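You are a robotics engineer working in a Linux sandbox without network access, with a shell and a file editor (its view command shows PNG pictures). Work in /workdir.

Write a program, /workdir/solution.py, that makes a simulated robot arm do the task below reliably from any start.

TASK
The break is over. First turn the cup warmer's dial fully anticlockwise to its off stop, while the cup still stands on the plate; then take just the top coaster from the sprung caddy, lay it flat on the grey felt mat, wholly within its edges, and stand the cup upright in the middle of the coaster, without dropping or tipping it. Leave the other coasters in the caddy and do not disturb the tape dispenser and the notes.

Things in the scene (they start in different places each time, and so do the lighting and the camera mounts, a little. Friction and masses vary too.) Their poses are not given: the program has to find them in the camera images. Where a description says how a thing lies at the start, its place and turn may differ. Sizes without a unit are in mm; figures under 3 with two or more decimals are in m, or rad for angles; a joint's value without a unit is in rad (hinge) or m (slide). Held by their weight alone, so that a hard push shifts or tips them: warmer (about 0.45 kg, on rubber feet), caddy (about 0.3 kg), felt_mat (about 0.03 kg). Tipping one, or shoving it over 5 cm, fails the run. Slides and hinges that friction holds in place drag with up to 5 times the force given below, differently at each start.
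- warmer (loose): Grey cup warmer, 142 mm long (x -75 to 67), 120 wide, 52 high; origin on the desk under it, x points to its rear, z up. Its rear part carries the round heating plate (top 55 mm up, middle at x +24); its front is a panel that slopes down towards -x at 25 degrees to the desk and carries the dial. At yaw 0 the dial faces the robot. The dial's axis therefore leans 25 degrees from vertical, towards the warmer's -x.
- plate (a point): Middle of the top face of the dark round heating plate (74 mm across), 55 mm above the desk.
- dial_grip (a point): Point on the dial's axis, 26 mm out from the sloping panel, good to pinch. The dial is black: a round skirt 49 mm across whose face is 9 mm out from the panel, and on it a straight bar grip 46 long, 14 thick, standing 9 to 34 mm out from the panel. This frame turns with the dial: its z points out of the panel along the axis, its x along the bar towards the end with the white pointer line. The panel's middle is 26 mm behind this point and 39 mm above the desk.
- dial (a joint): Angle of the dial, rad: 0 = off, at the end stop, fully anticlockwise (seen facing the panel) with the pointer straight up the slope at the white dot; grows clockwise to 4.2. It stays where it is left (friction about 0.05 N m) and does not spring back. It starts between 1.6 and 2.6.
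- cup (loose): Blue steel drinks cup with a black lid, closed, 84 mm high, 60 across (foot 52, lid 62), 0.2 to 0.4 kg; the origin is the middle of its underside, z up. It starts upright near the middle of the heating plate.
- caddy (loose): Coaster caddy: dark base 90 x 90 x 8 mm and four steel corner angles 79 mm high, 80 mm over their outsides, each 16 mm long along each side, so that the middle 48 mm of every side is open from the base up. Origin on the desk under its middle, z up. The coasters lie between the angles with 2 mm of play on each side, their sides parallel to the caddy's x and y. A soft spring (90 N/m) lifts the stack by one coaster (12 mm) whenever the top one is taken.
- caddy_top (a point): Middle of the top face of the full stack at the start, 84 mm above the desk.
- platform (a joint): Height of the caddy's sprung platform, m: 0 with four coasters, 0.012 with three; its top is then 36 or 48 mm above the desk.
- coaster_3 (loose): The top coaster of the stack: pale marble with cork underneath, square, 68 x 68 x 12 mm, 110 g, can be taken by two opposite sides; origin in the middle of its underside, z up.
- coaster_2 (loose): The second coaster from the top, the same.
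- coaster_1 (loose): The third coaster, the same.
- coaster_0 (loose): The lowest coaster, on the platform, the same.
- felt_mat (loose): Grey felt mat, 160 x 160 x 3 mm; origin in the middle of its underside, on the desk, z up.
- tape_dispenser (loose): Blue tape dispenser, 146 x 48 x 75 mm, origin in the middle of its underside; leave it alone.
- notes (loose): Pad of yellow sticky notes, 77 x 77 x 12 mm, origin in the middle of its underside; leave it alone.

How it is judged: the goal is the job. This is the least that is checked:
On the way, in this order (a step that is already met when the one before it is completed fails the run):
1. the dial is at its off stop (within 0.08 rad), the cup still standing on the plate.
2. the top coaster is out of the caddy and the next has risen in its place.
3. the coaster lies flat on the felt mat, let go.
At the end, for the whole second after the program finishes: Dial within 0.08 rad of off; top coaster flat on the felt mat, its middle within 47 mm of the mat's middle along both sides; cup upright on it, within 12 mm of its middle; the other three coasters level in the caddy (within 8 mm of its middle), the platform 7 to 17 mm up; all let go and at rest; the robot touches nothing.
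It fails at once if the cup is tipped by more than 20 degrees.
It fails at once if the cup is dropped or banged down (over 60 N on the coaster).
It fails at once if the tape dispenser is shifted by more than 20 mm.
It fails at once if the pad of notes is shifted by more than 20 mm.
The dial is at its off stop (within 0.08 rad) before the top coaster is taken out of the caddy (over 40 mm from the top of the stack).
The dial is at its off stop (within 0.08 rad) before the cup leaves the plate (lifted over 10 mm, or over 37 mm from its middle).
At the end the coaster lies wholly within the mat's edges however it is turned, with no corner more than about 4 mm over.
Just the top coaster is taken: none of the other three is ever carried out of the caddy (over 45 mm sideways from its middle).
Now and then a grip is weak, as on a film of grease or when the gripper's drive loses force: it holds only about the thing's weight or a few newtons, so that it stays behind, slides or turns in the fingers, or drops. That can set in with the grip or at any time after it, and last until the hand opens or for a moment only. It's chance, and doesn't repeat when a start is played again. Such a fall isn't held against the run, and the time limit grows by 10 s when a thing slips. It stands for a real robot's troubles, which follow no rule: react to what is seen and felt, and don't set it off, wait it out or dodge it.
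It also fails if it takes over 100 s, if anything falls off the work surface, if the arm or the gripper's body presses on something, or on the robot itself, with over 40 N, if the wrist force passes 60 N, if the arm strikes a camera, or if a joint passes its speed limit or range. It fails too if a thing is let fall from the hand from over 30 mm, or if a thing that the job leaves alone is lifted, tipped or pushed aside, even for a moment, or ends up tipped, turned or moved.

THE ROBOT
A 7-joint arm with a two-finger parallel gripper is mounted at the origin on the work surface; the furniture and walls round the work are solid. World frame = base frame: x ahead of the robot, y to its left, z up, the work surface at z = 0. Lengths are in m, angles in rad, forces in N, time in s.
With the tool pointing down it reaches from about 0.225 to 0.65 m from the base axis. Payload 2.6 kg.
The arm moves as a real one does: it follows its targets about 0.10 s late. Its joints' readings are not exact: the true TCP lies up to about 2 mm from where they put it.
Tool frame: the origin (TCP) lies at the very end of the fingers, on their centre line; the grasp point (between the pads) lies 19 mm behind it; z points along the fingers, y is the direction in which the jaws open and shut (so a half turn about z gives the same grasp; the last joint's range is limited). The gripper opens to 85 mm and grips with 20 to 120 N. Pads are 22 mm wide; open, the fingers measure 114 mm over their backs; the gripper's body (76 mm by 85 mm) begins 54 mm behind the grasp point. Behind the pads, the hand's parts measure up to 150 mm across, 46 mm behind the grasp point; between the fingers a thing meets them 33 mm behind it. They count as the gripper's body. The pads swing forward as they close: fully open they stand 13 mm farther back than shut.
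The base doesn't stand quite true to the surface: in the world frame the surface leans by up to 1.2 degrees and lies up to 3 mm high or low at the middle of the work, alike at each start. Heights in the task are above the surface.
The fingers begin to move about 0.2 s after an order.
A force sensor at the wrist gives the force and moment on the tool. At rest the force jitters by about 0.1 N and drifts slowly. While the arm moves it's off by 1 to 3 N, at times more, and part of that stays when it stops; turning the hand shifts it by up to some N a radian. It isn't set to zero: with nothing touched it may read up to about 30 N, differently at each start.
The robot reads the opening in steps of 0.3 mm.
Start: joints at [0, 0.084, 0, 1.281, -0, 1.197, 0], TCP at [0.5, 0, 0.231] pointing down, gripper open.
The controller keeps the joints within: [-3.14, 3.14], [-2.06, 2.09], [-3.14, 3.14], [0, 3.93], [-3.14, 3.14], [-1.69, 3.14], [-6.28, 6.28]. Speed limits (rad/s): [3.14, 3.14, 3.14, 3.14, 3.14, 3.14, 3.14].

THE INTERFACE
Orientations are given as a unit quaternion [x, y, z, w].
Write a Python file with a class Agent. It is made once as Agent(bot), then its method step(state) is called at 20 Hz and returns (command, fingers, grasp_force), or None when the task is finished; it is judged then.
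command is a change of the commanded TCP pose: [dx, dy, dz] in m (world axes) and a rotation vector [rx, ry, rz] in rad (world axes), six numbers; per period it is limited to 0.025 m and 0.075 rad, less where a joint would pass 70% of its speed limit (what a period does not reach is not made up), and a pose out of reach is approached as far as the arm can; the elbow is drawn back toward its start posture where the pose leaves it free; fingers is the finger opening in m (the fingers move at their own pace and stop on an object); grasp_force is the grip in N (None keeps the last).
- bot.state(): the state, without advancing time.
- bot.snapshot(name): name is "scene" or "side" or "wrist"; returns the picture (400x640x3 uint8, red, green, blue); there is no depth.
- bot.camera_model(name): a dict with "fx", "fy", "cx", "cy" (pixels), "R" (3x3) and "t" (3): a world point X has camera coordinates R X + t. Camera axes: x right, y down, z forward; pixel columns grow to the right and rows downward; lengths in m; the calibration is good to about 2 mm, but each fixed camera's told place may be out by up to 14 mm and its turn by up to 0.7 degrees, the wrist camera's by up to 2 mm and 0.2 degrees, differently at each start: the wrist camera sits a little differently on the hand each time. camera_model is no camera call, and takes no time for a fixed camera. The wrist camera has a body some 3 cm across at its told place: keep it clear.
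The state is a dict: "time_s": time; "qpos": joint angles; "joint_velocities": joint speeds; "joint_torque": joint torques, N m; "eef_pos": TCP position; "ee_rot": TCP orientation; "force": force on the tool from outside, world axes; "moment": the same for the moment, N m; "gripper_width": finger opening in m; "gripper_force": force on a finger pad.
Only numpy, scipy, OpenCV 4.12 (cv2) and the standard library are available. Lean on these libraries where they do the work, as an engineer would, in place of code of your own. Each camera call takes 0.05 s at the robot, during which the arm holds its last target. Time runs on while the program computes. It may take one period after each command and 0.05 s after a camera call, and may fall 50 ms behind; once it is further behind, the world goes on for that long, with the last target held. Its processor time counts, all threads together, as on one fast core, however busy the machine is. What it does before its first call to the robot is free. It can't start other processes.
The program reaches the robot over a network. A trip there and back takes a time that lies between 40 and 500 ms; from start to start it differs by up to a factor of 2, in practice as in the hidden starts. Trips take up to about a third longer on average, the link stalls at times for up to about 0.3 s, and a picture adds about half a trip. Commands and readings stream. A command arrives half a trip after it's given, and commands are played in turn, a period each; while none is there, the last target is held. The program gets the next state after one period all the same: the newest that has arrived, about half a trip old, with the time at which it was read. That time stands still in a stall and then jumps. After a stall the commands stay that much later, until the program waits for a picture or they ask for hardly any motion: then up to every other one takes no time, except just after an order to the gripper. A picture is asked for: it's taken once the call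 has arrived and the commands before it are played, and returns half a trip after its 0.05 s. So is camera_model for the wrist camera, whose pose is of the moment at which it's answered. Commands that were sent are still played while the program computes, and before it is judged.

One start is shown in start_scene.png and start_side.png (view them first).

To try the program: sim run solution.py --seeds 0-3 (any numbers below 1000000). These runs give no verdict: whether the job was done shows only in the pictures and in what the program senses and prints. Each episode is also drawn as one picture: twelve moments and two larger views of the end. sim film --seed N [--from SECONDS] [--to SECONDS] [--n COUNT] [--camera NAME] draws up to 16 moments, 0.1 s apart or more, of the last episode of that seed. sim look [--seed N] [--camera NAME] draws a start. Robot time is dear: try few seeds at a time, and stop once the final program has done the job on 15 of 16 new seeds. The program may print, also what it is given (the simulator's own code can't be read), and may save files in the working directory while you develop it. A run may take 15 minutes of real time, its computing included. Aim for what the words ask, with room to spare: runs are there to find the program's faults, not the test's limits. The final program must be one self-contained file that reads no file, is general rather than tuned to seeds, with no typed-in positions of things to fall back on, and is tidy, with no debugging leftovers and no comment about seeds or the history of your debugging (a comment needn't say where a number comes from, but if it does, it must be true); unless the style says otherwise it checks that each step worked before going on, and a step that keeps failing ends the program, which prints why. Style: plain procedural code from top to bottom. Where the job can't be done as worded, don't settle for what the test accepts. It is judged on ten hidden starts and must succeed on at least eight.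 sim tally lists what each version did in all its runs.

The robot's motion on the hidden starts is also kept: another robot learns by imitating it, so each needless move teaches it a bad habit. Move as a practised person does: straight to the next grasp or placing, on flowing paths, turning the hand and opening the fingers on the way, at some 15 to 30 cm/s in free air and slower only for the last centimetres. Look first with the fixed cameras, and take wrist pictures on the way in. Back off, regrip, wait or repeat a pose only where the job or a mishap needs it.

View /workdir/start_scene.png

View /workdir/start_side.png

```bash
cd /workdir; ls -la; sim --help; sim run --help; sim look --help; sim film --help; nproc; python3 -V
```

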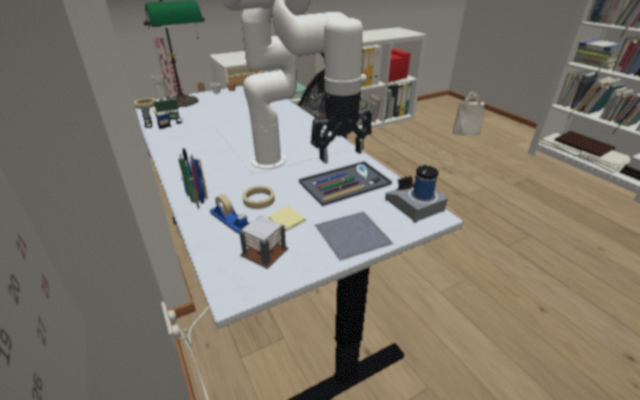

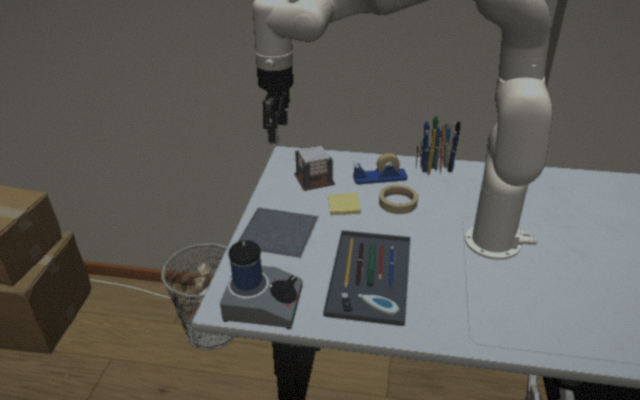

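```text
total 708
drwxr-xr-x  3 agent agent   4096 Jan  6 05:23 .
drwxr-xr-x 23 root  root    4096 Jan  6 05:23 ..
drwxr-xr-x  2 agent agent   4096 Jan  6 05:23 pics
-rw-r--r--  1 agent agent 341969 Jan  1  1970 start_scene.png
-rw-r--r--  1 agent agent 366331 Jan  1  1970 start_side.png
usage: sim [-h] {run,look,film,tally} ...

positional arguments:
  {run,look,film,tally}

options:
  -h, --help            show this help message and exit
usage: sim run [-h] [--seeds SEEDS] [--film] program

positional arguments:
  program

options:
  -h, --help     show this help message and exit
  --seeds SEEDS
  --film
usage: sim look [-h] [--seed SEED] [--camera CAMERA]

options:
  -h, --help       show this help message and exit
  --seed SEED
  --camera CAMERA
usage: sim film [-h] [--seed SEED] [--from START] [--to STOP] [--n N]
                [--camera CAMERA]

options:
  -h, --help       show this help message and exit
  --seed SEED
  --from START
  --to STOP
  --n N
  --camera CAMERA
4
Python 3.13.15
```

```bash
cd /workdir; for s in 0 1 2; do sim look --seed $s; done; sim look --seed 0 --camera wrist; ls -la pics; sim tally
```

```text
picture: /workdir/pics/look_1.png
picture: /workdir/pics/look_2.png
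picture: /workdir/pics/look_3.png
picture: /workdir/pics/look_4.png
total 1360
drwxr-xr-x 2 agent agent   4096 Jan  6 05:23 .
drwxr-xr-x 3 agent agent   4096 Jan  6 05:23 ..
-rw-r--r-- 1 agent agent 325899 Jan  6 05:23 look_1.png
-rw-r--r-- 1 agent agent 339655 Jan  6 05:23 look_2.png
-rw-r--r-- 1 agent agent 337136 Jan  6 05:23 look_3.png
-rw-r--r-- 1 agent agent 376738 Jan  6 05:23 look_4.png
no runs yet
```

View /workdir/pics/look_1.png

View /workdir/pics/look_2.png

View /workdir/pics/look_3.png

View /workdir/pics/look_4.png

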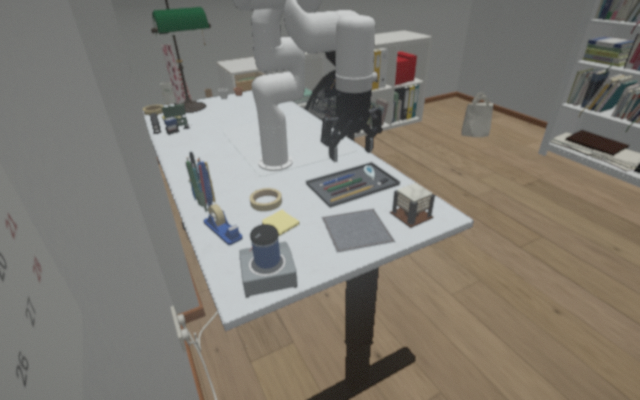

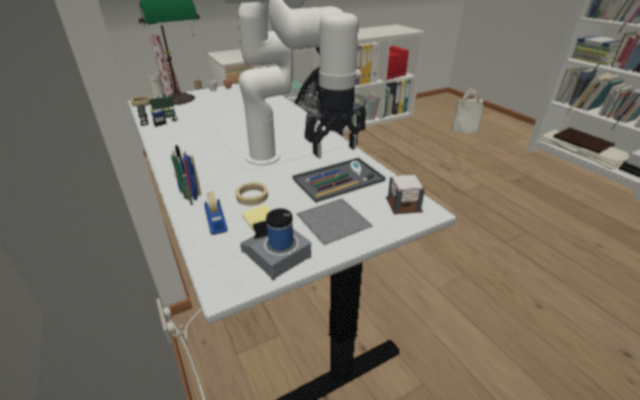

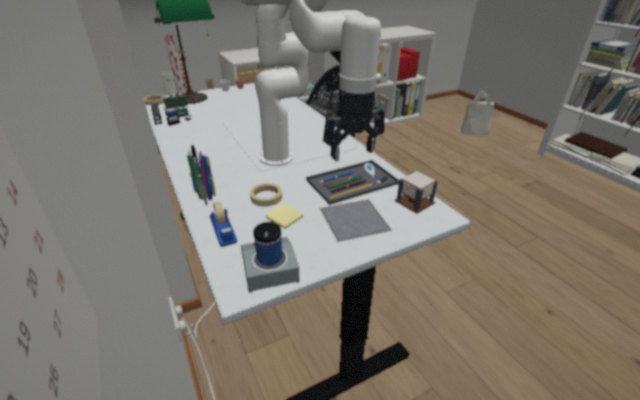

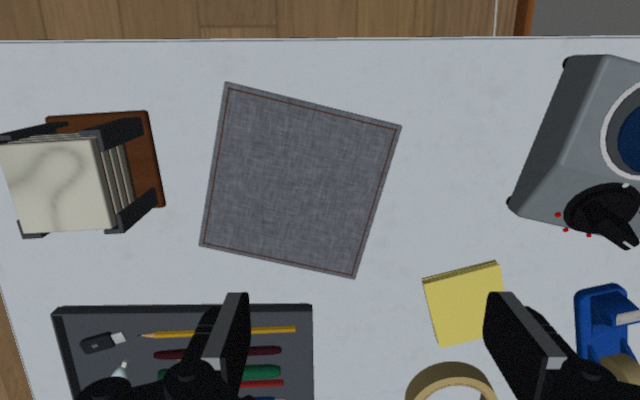

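```bash
cd /workdir; mkdir -p dev data; cat > dev/probe0.py <<'E'
import numpy as np, pickle, time, os, glob
class Agent:
    def __init__(s,bot):
        s.bot=bot
    def step(s,st):
        b=s.bot; d={'st':st}
        for n in('scene','side','wrist'):
            t0=b.state()['time_s']
            d[n]=b.snapshot(n); t1=b.state()['time_s']; d[n+'_m']=b.camera_model(n)
            print(n,t0,t1,b.state()['time_s'])
        k=len(glob.glob('/workdir/data/p0_*'))
        pickle.dump(d,open('/workdir/data/p0_%d.pkl'%int(time.time()*1000),'wb'))
        np.set_printoptions(precision=4,suppress=True)
        print(st)
        for n in('scene','side','wrist'):
            m=d[n+'_m'];R=np.array(m['R']);print(n,m['fx'],m['fy'],m['cx'],m['cy'],-R.T@np.array(m['t']),R.ravel())
        return None
E
time sim run dev/probe0.py --seeds 0-5; ls data pics
```

```text
seed 0: ran (2.03 s)
  peaks (forces smoothed over 0.04 s; joint_speed as a share of its limit): {'wrist_N': 0.02, 'joint_speed': 0.0}
  printed:
    scene 0.0 0.1583 0.1583
    side 0.1583 0.375 0.375
    wrist 0.375 0.575 0.6833
    {'time_s': 0.0, 'qpos': array([-0.    ,  0.0838,  0.    ,  1.2809,  0.    ,  1.1971,  0.    ]), 'joint_velocities': array([-0.0021, -0.0008, -0.0018, -0.0005,  0.0009,  0.0038,  0.0005]), 'joint_torque': array([ -0.2274, -21.8036,  -0.2398,  16.2052,   0.07  ,  -1.6205,
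             0.0165]), 'eef_pos': array([0.5   , 0.    , 0.2313]), 'ee_rot': array([ 1., -0.,  0., -0.]), 'force': array([ 2.232 ,  4.2874, -7.1813]), 'moment': array([ 0.0763, -0.0575, -0.012 ]), 'gripper_force': 0.0, 'gripper_width': 0.08552599999999999}
    scene 373.3638900039285 373.3638900039285 320.4093097754175 198.03343160735986 [ 1.1469 -0.4356  0.6405] [ 0.4813  0.8765 -0.0042  0.4679 -0.261  -0.8444 -0.7412  0.4045 -0.5357]
    side 560.1927419242635 560.1927419242635 319.2083682329224 198.80716564648793 [0.2055 1.0446 0.8423] [-0.986  -0.1657 -0.0167 -0.0829  0.5754 -0.8137  0.1445 -0.8009 -0.5811]
    wrist 410.92663668043207 410.92663668043207 320.8917581821381 206.88195218815346 [0.5845 0.017  0.374 ] [-0.0002 -1.     -0.0002 -0.9451  0.0002  0.3269 -0.3269  0.0003 -0.9451]
seed 1: ran (1.95 s)
  peaks (forces smoothed over 0.04 s; joint_speed as a share of its limit): {'wrist_N': 0.02, 'joint_speed': 0.0}
  printed:
    scene 0.0 0.1333 0.1333
    side 0.1333 0.3167 0.3167
    wrist 0.3167 0.5083 0.6
    {'time_s': 0.0, 'qpos': array([ 0.    ,  0.0838,  0.    ,  1.2809,  0.    ,  1.1971, -0.    ]), 'joint_velocities': array([-0.0018, -0.    ,  0.0023,  0.0014,  0.0012,  0.0021,  0.0011]), 'joint_torque': array([ -0.225 , -21.7856,  -0.2312,  16.2267,   0.086 ,  -1.6136,
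             0.0162]), 'eef_pos': array([0.5   , 0.    , 0.2313]), 'ee_rot': array([ 1.,  0., -0., -0.]), 'force': array([ 0.6378, -4.0891, -1.8518]), 'moment': array([-0.0095,  0.0205, -0.0604]), 'gripper_force': 0.0, 'gripper_width': 0.08552599999999999}
    scene 373.3638900039285 373.3638900039285 320.4093097754175 198.03343160735986 [ 1.1666 -0.4149  0.6359] [ 0.4825  0.8757  0.0184  0.4977 -0.2568 -0.8284 -0.7207  0.4089 -0.5598]
    side 560.1927419242635 560.1927419242635 319.2083682329224 198.80716564648793 [0.2231 1.0485 0.8667] [-0.9892 -0.1458 -0.0137 -0.0751  0.5858 -0.8069  0.1257 -0.7972 -0.5905]
    wrist 410.92663668043207 410.92663668043207 320.8917581821381 206.88195218815346 [0.5845 0.017  0.374 ] [-0.0002 -1.     -0.0002 -0.9451  0.0002  0.3269 -0.3269  0.0003 -0.9451]
seed 2: ran (1.87 s)
  peaks (forces smoothed over 0.04 s; joint_speed as a share of its limit): {'wrist_N': 0.02, 'joint_speed': 0.0}
  printed:
    scene 0.0 0.1333 0.1333
    side 0.1333 0.2917 0.2917
    wrist 0.2917 0.45 0.5333
    {'time_s': 0.0, 'qpos': array([ 0.    ,  0.0838,  0.    ,  1.2809, -0.    ,  1.1971,  0.    ]), 'joint_velocities': array([ 0.0014,  0.0008,  0.0013, -0.0021,  0.0009,  0.001 ,  0.0004]), 'joint_torque': array([ -0.2277, -21.8022,  -0.2581,  16.205 ,   0.0749,  -1.6193,
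            -0.003 ]), 'eef_pos': array([0.5   , 0.    , 0.2313]), 'ee_rot': array([ 1.,  0., -0.,  0.]), 'force': array([-0.1669, -1.5568, -6.1633]), 'moment': array([ 0.1073, -0.0081, -0.0018]), 'gripper_force': 0.0, 'gripper_width': 0.08552599999999999}
    scene 373.3638900039285 373.3638900039285 320.4093097754175 198.03343160735986 [ 1.1397 -0.4295  0.6412] [ 0.4653  0.8847  0.0286  0.5054 -0.2391 -0.8291 -0.7266  0.4002 -0.5584]
    side 560.1927419242635 560.1927419242635 319.2083682329224 198.80716564648793 [0.2304 1.0484 0.8632] [-0.9858 -0.1642 -0.0364 -0.0688  0.5912 -0.8036  0.1535 -0.7896 -0.5941]
    wrist 410.92663668043207 410.92663668043207 320.8917581821381 206.88195218815346 [0.5845 0.017  0.374 ] [-0.0002 -1.     -0.0002 -0.9451  0.0002  0.3269 -0.3269  0.0003 -0.9451]
seed 3: ran (2.16 s)
  peaks (forces smoothed over 0.04 s; joint_speed as a share of its limit): {'wrist_N': 0.02, 'joint_speed': 0.0}
  printed:
    scene 0.0 0.1833 0.1833
    side 0.1833 0.4167 0.4167
    wrist 0.4167 0.65 0.7917
    {'time_s': 0.0, 'qpos': array([ 0.    ,  0.0838, -0.    ,  1.2809,  0.    ,  1.1971,  0.    ]), 'joint_velocities': array([ 0.0003,  0.0013, -0.0004, -0.0016, -0.0002, -0.0008,  0.0001]), 'joint_torque': array([ -0.2094, -21.7945,  -0.2487,  16.1886,   0.0745,  -1.6089,
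             0.02  ]), 'eef_pos': array([0.5   , 0.    , 0.2313]), 'ee_rot': array([ 1., -0., -0., -0.]), 'force': array([ 2.0242, -0.003 ,  0.1991]), 'moment': array([-0.002 , -0.0298, -0.0001]), 'gripper_force': 0.0, 'gripper_width': 0.08552599999999999}
    scene 373.3638900039285 373.3638900039285 320.4093097754175 198.03343160735986 [ 1.1518 -0.4161  0.6463] [ 0.4683  0.8831  0.0298  0.4992 -0.2366 -0.8335 -0.729   0.4052 -0.5517]
    side 560.1927419242635 560.1927419242635 319.2083682329224 198.80716564648793 [0.2048 1.0495 0.8611] [-0.9795 -0.2014  0.0109 -0.1275  0.5764 -0.8072  0.1563 -0.792  -0.5902]
    wrist 410.92663668043207 410.92663668043207 320.8917581821381 206.88195218815346 [0.5845 0.017  0.374 ] [-0.0002 -1.     -0.0002 -0.9451  0.0002  0.3269 -0.3269  0.0003 -0.9451]
seed 4: ran (2.13 s)
  peaks (forces smoothed over 0.04 s; joint_speed as a share of its limit): {'wrist_N': 0.02, 'joint_speed': 0.0}
  printed:
    scene 0.0 0.1583 0.1583
    side 0.1583 0.4083 0.4083
    wrist 0.4083 0.6333 0.7667
    {'time_s': 0.0, 'qpos': array([ 0.    ,  0.0838,  0.    ,  1.2809,  0.    ,  1.1971, -0.    ]), 'joint_velocities': array([-0.0006, -0.0009, -0.001 ,  0.    ,  0.0007,  0.    ,  0.0001]), 'joint_torque': array([ -0.2213, -21.8168,  -0.2553,  16.2083,   0.0663,  -1.5956,
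            -0.0073]), 'eef_pos': array([0.5   , 0.    , 0.2313]), 'ee_rot': array([ 1.,  0.,  0., -0.]), 'force': array([-5.0437, -0.4265, -1.5229]), 'moment': array([ 0.0035,  0.1346, -0.0216]), 'gripper_force': 0.0, 'gripper_width': 0.08552599999999999}
    scene 373.3638900039285 373.3638900039285 320.4093097754175 198.03343160735986 [ 1.1568 -0.4072  0.6645] [ 0.4554  0.8902  0.0132  0.5142 -0.2509 -0.8201 -0.7268  0.3803 -0.572 ]
    side 560.1927419242635 560.1927419242635 319.2083682329224 198.80716564648793 [0.2127 1.047  0.8679] [-0.9796 -0.2003  0.0152 -0.1287  0.5678 -0.8131  0.1542 -0.7984 -0.582 ]
    wrist 410.92663668043207 410.92663668043207 320.8917581821381 206.88195218815346 [0.5845 0.017  0.374 ] [-0.0002 -1.     -0.0002 -0.9451  0.0002  0.3269 -0.3269  0.0003 -0.9451]
seed 5: ran (2.05 s)
  peaks (forces smoothed over 0.04 s; joint_speed as a share of its limit): {'wrist_N': 0.02, 'joint_speed': 0.0}
  printed:
    scene 0.0 0.1583 0.1583
    side 0.1583 0.3583 0.3583
    wrist 0.3583 0.5667 0.6917
    {'time_s': 0.0, 'qpos': array([ 0.    ,  0.0838,  0.    ,  1.2809,  0.    ,  1.1971, -0.    ]), 'joint_velocities': array([-0.001 , -0.0018,  0.0007, -0.0005,  0.0008, -0.0023, -0.0011]), 'joint_torque': array([ -0.2138, -21.8211,  -0.2388,  16.1803,   0.063 ,  -1.6238,
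             0.0239]), 'eef_pos': array([0.5   , 0.    , 0.2313]), 'ee_rot': array([ 1.,  0.,  0., -0.]), 'force': array([ 0.9801, -5.0425, -0.9863]), 'moment': array([-0.3426, -0.0813,  0.0856]), 'gripper_force': 0.0, 'gripper_width': 0.08552599999999999}
    scene 373.3638900039285 373.3638900039285 320.4093097754175 198.03343160735986 [ 1.1558 -0.4025  0.6401] [ 0.4813  0.8765 -0.0056  0.4752 -0.2663 -0.8386 -0.7366  0.401  -0.5447]
    side 560.1927419242635 560.1927419242635 319.2083682329224 198.80716564648793 [0.2307 1.0385 0.856 ] [-0.9893 -0.1429 -0.0295 -0.0626  0.5985 -0.7987  0.1318 -0.7883 -0.601 ]
    wrist 410.92663668043207 410.92663668043207 320.8917581821381 206.88195218815346 [0.5845 0.017  0.374 ] [-0.0002 -1.     -0.0002 -0.9451  0.0002  0.3269 -0.3269  0.0003 -0.9451]
6 run
data:
p0_1799213077830.pkl
p0_1799213078021.pkl
p0_1799213078063.pkl
p0_1799213078585.pkl
p0_1799213081433.pkl
p0_1799213081547.pkl

pics:
look_1.png
look_2.png
look_3.png
look_4.png

real	0m7.069s
user	0m0.021s
sys	0m0.011s
```

```bash
cd /workdir; cat > dev/sheet.py <<'E'
import pickle,glob,cv2,numpy as np
D=[pickle.load(open(f,'rb')) for f in sorted(glob.glob('data/p0_*'))]
def grid(ims,c): return np.vstack([np.hstack(ims[i:i+c]) for i in range(0,len(ims),c)])[:,:,::-1]
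cv2.imwrite('pics/a.png',grid([d['wrist'] for d in D],2))
cv2.imwrite('pics/b.png',grid([cv2.resize(d['side'][100:380,150:500],None,fx=2,fy=2,interpolation=cv2.INTER_CUBIC) for d in D],2))
cv2.imwrite('pics/c.png',grid([cv2.resize(d['scene'][130:330,170:490],None,fx=2.5,fy=2.5,interpolation=cv2.INTER_CUBIC) for d in D],2))
E
python3 dev/sheet.py; python3 -c "import scipy,cv2,numpy;print(scipy.__version__,cv2.__version__,numpy.__version__)"
```

View /workdir/pics/a.png

View /workdir/pics/b.png

View /workdir/pics/c.png

```text
1.16.1 4.12.0 2.3.5
```

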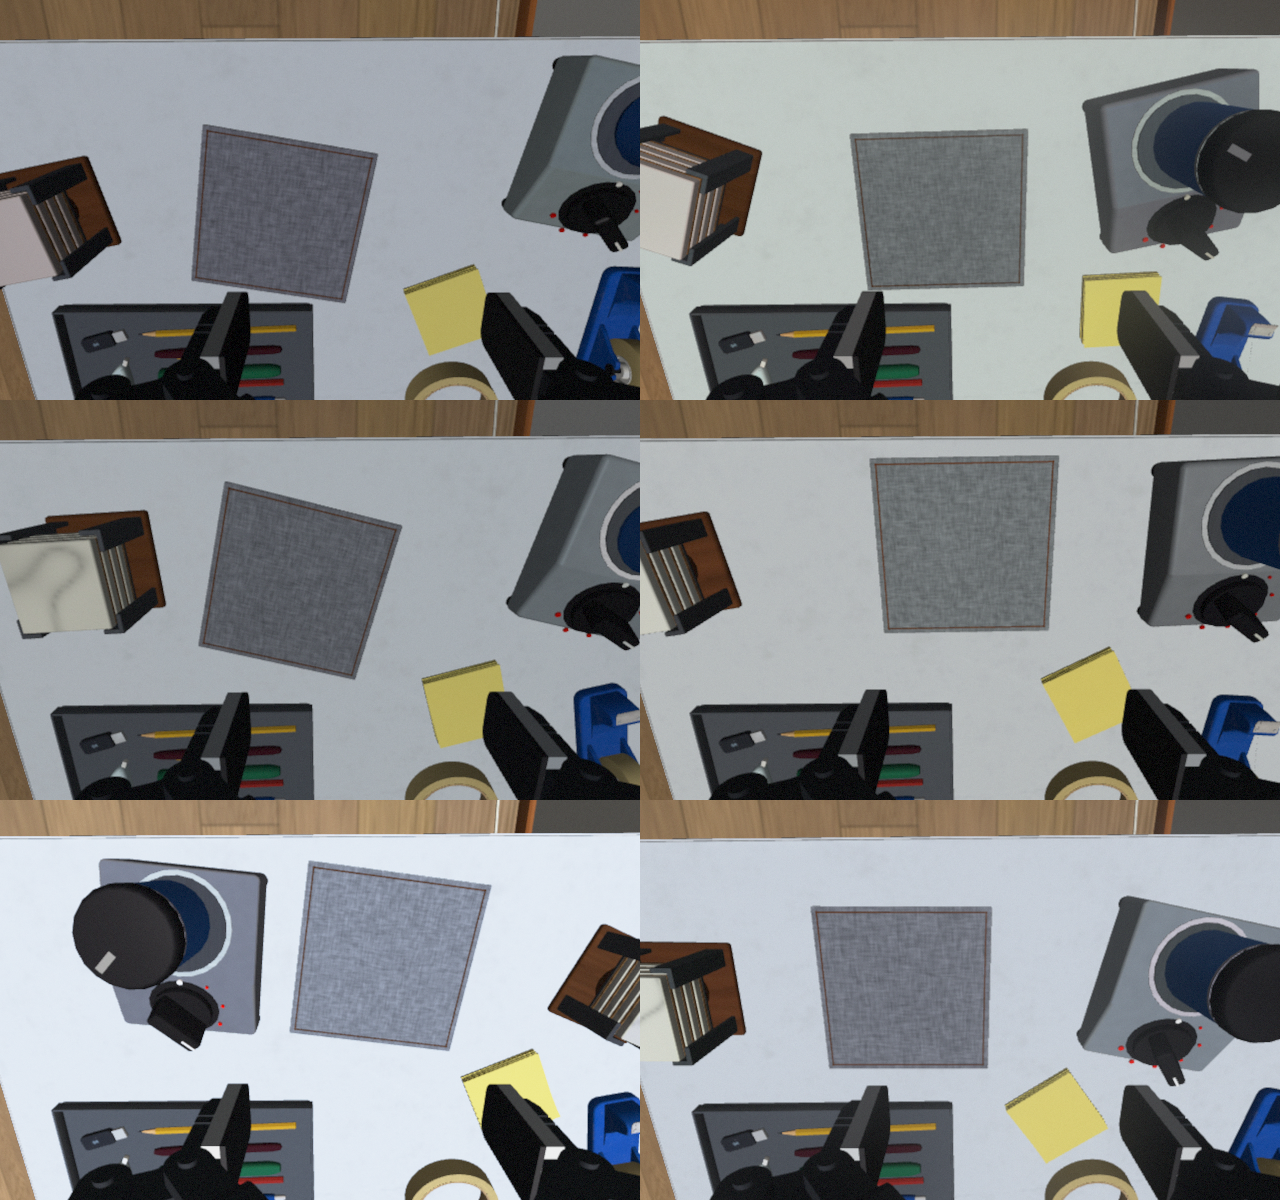

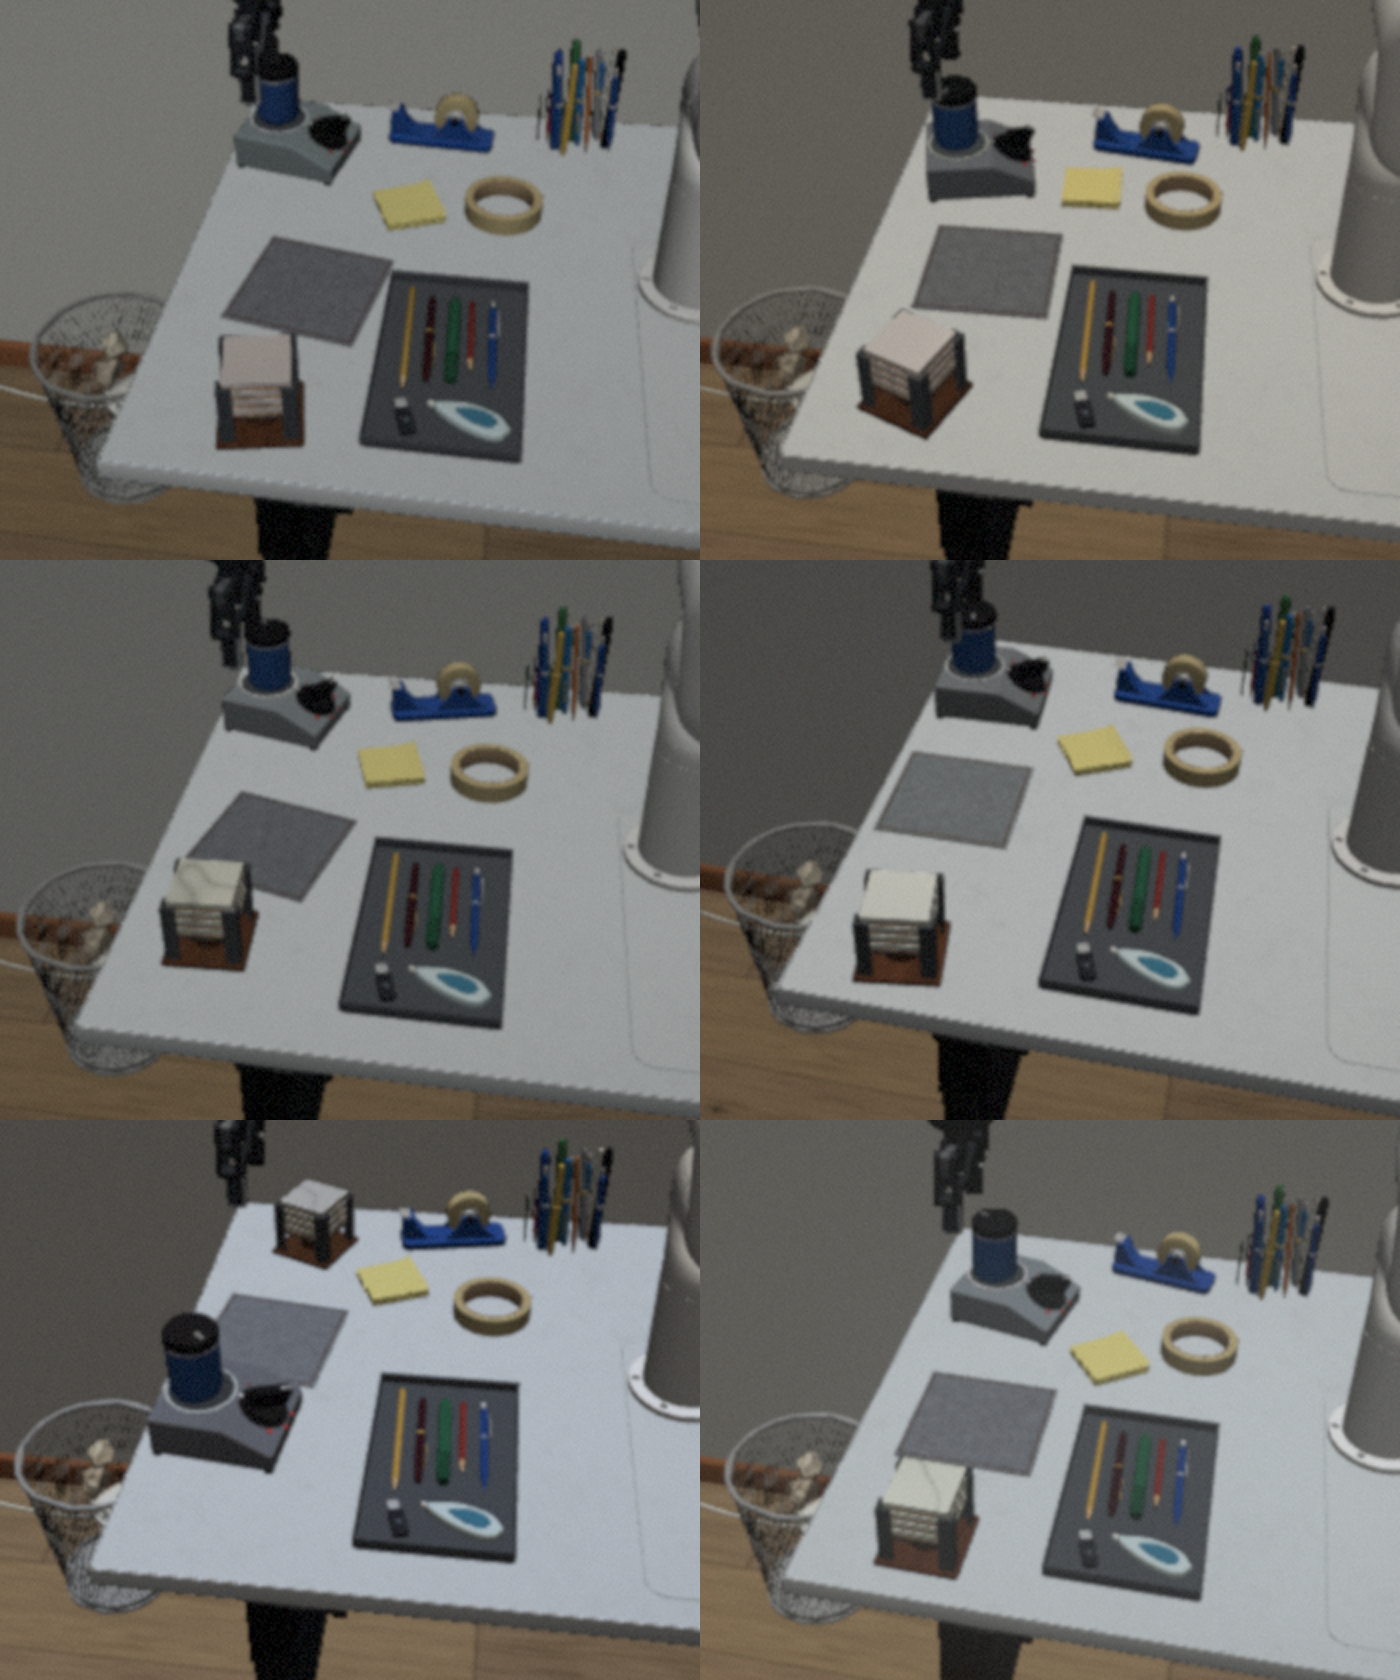

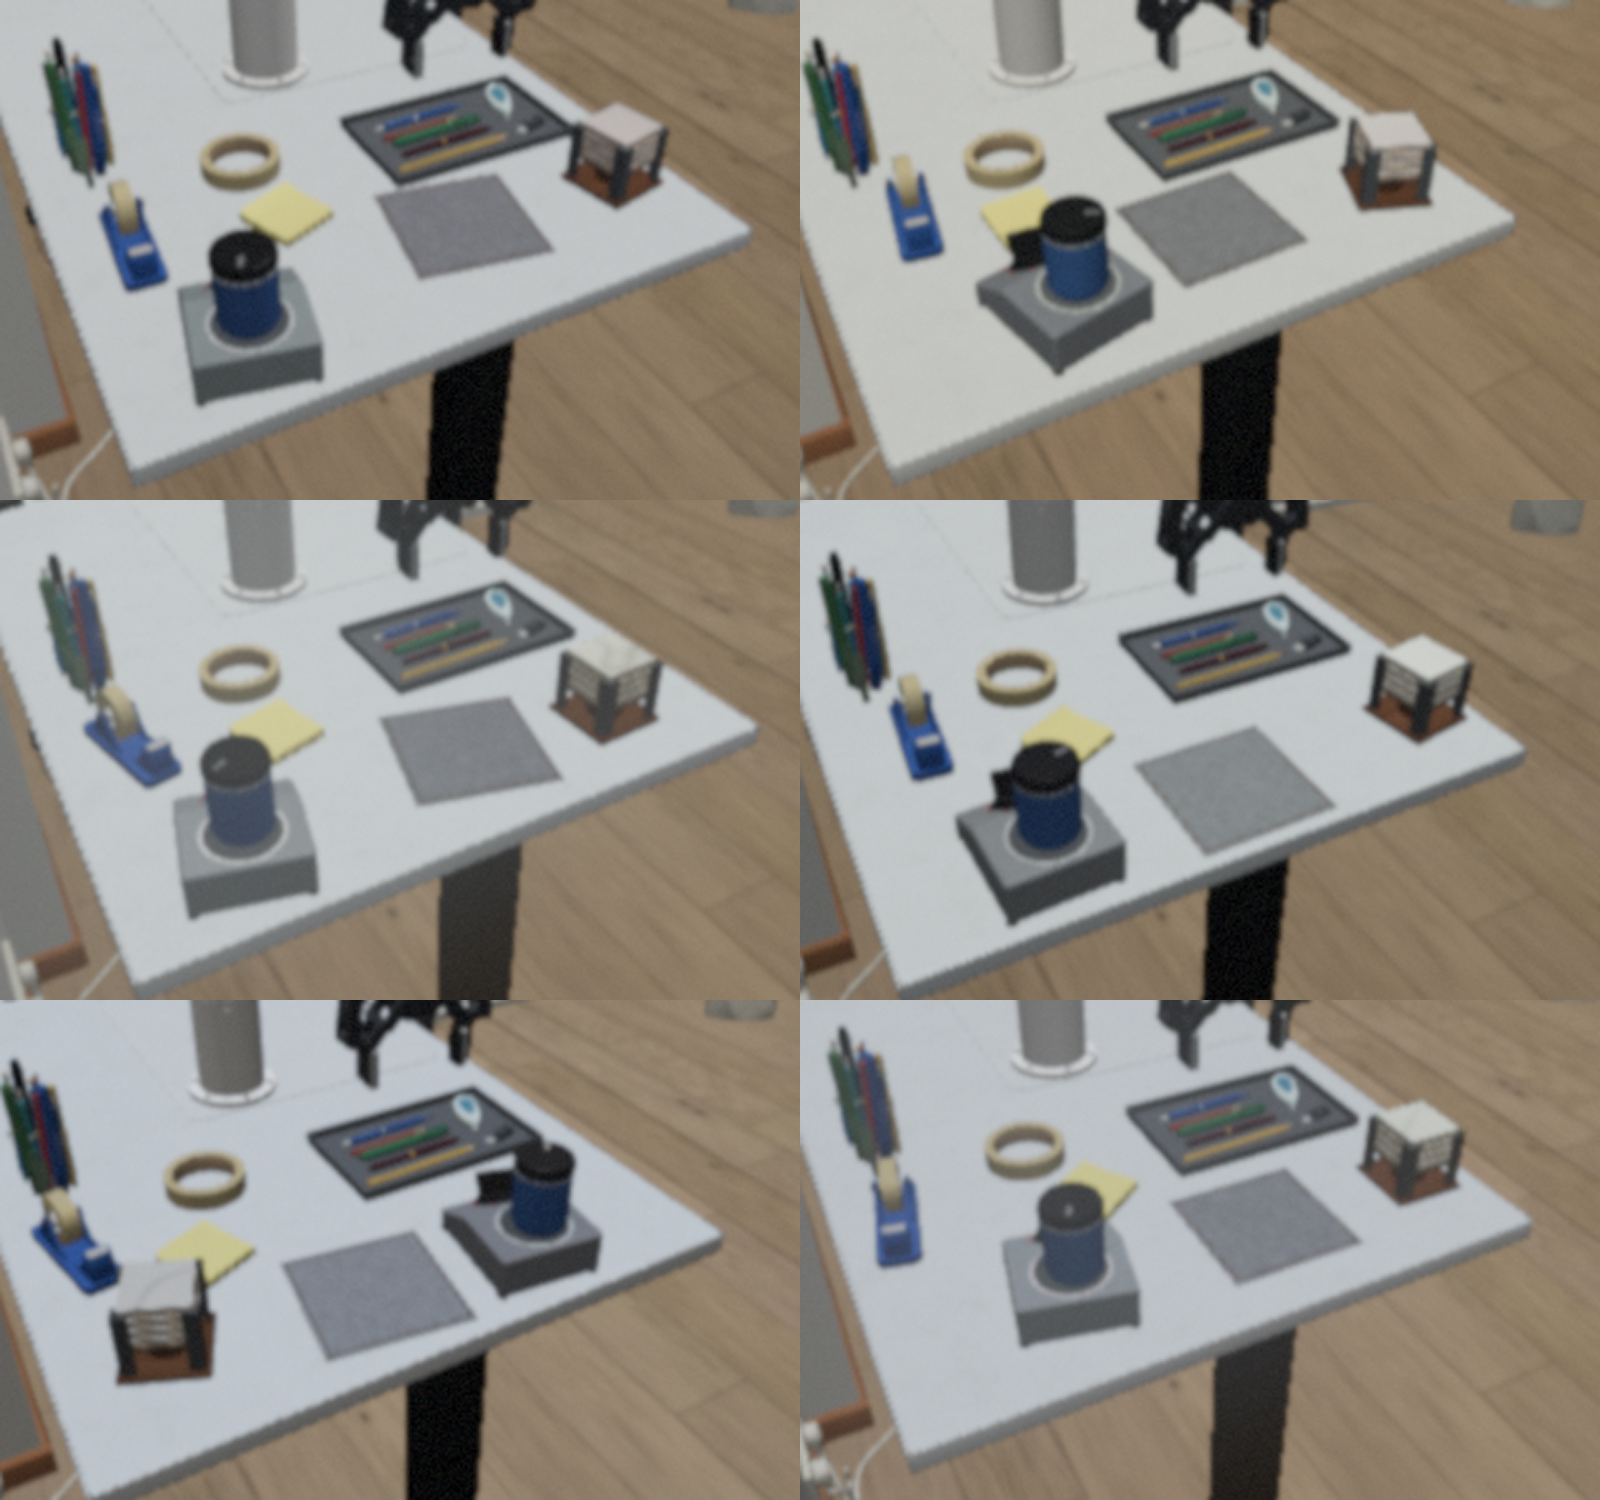

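```bash
cd /workdir; cat > dev/col.py <<'E'
import pickle,glob,cv2,numpy as np
D=[pickle.load(open(f,'rb')) for f in sorted(glob.glob('data/p0_*'))]
def grid(ims,c): return np.vstack([np.hstack(ims[i:i+c]) for i in range(0,len(ims),c)])[:,:,::-1]
def top(d,n,z):
    m=d[n+'_m'];xs=np.arange(0.75,0.1,-0.002);ys=np.arange(0.45,-0.45,-0.002)
    X,Y=np.meshgrid(xs,ys,indexing='ij');P=np.stack([X,Y,X*0+z],-1)@np.array(m['R']).T+m['t']
    return cv2.remap(d[n],(P[...,0]/P[...,2]*m['fx']+m['cx']).astype('f4'),(P[...,1]/P[...,2]*m['fy']+m['cy']).astype('f4'),cv2.INTER_LINEAR)
cv2.imwrite('pics/a.png',grid([top(d,n,0) for d in D[:5] for n in('scene','side','wrist')],3))
cv2.imwrite('pics/b.png',grid([cv2.resize(d['wrist'][270:400,150:620],None,fx=3,fy=3,interpolation=cv2.INTER_CUBIC) for d in D[1:5]],1))
E
python3 dev/col.py
```

View /workdir/pics/a.png

View /workdir/pics/b.png

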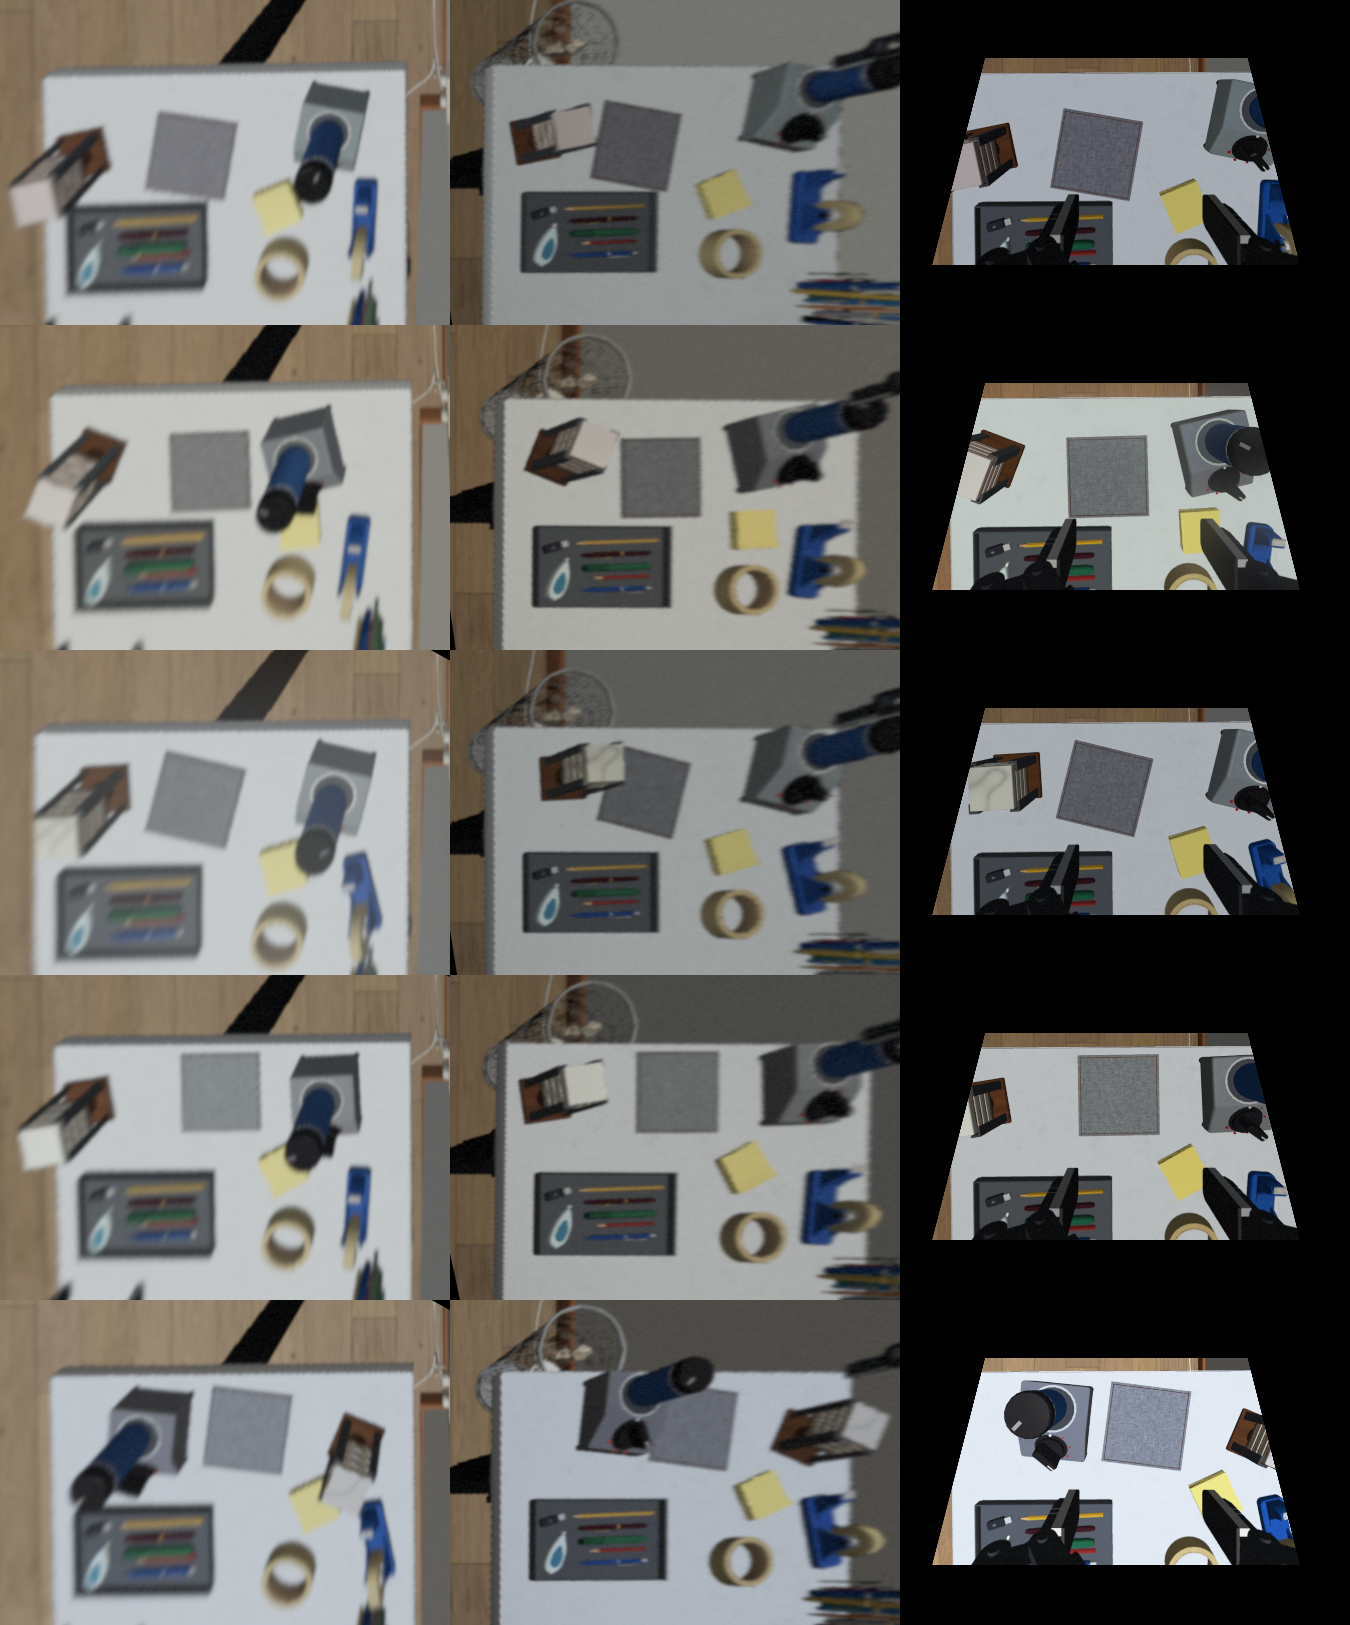

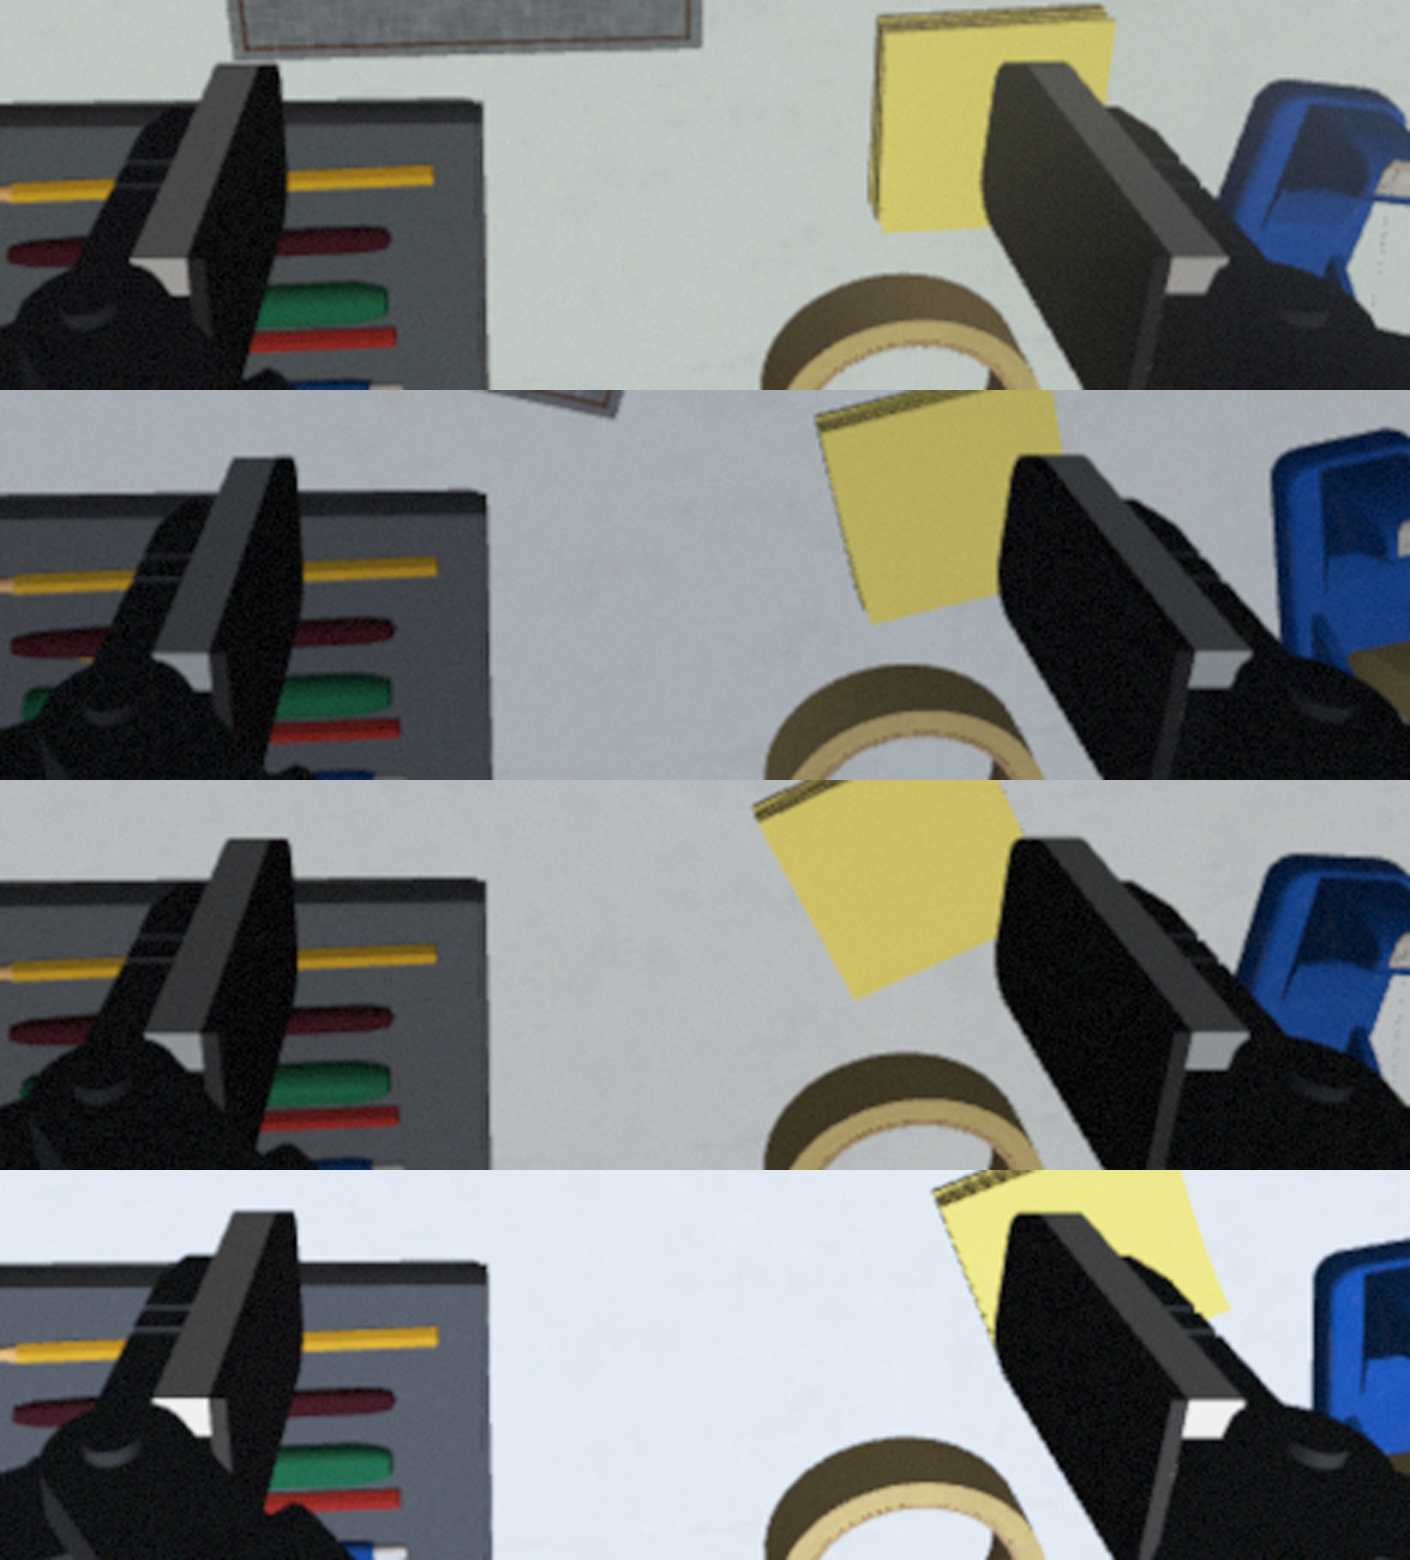

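```bash
cd /workdir; cat > dev/core0.py <<'E'
import numpy as np, cv2
from types import SimpleNamespace
from scipy.spatial.transform import Rotation as Rot
from scipy.interpolate import BSpline
DT=0.05
DOWN=Rot.from_quat([1,0,0,0])
def view(img,m):
    K=np.array([[m['fx'],0,m['cx']],[0,m['fy'],m['cy']],[0,0,1]])
    return SimpleNamespace(img=img,K=K,R=np.array(m['R']),t=np.array(m['t']))
def plan_view(v,layer,z,origin,cell,shape):
    H=v.K@np.column_stack([v.R[:,1]*cell,v.R[:,0]*cell,v.R@[origin[0],origin[1],z]+v.t])
    return cv2.warpPerspective(layer,H,shape[::-1],flags=cv2.INTER_LINEAR|cv2.WARP_INVERSE_MAP)
O,C,S=np.array([0.15,-0.55]),0.005,(115,220)
def coarse(views):
    cup=1;cad=1;dbg=[]
    for v in views:
        im=v.img.astype('f4')
        desk=np.percentile(plan_view(v,im,0,O,C,S).reshape(-1,3),80,axis=0)
        r,g,b=cv2.split(im/desk.astype('f4'))
        s=r+g+b+0.15
        blue=np.clip(((b-r)/s-0.05)/0.08,0,1); dark=np.clip((0.55-np.maximum(b,r))/0.2,0,1)*(1-blue)
        brown=np.clip(((r-g)/s-0.07)/0.05,0,1)*np.clip((g-b)/s/0.02,0,1)*np.clip((0.8-r)/.1,0,1)
        pale=np.clip((g-0.6)/0.2,0,1)
        f=lambda l,z,n: cv2.blur(plan_view(v,l,z,O,C,S),(n,n))
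        c=cv2.GaussianBlur(f(blue,.092,9)*f(dark,.139,9),(0,0),3)
        k=cv2.GaussianBlur(f(brown,.008,19)*f(pale,.084,11)*f(dark,.04,19),(0,0),3)
        cup=cup*c;cad=cad*k;dbg+=[c,k*10]
    out=[]
    for m in(cup,cad):
        i=np.unravel_index(m.argmax(),S); out.append(O+C*np.array(i))
        m2=m.copy();cv2.circle(m2,i[::-1],20,0,-1)
        print(out[-1],m.max()**.5,m2.max()**.5,end=' ')
    print()
    return out,dbg
def hand(yaw,lean=0,lean_yaw=0):
    return Rot.from_rotvec(lean*np.array([np.sin(lean_yaw),-np.cos(lean_yaw),0]))*Rot.from_rotvec([0,0,yaw])*DOWN
E
cat > dev/t0.py <<'E'
import sys;sys.path.insert(0,'dev')
from core0 import *
import pickle,glob
rows=[]
for f in sorted(glob.glob('data/p0_*')):
    d=pickle.load(open(f,'rb'))
    o,dbg=coarse([view(d[n],d[n+'_m']) for n in('scene','side')]);rows.append(np.hstack([x[::-1,::-1] for x in dbg]))
cv2.imwrite('pics/a.png',np.clip(np.vstack(rows)*500,0,255).astype('u1'))
E
python3 dev/t0.py
```

View /workdir/pics/a.png

```text
[ 0.555 -0.22 ] 0.4116121 0.086761914 [0.46  0.285] 0.061974797 0.008172702 
[ 0.54  -0.165] 0.45956945 0.0814585 [0.495 0.25 ] 0.06678389 0.00898488 
[ 0.53 -0.22] 0.2931147 0.029762218 [0.49  0.235] 0.03433137 0.00049892534 
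[ 0.56  -0.215] 0.5615813 0.16665992 [0.505 0.27 ] 0.07990522 0.0077161393 
[0.54 0.13] 0.52302575 0.1314707 [ 0.48 -0.25] 0.08002461 0.01218083 
[ 0.505 -0.16 ] 0.3641882 0.06884561 [0.465 0.28 ] 0.032430816 0.0020587968
```

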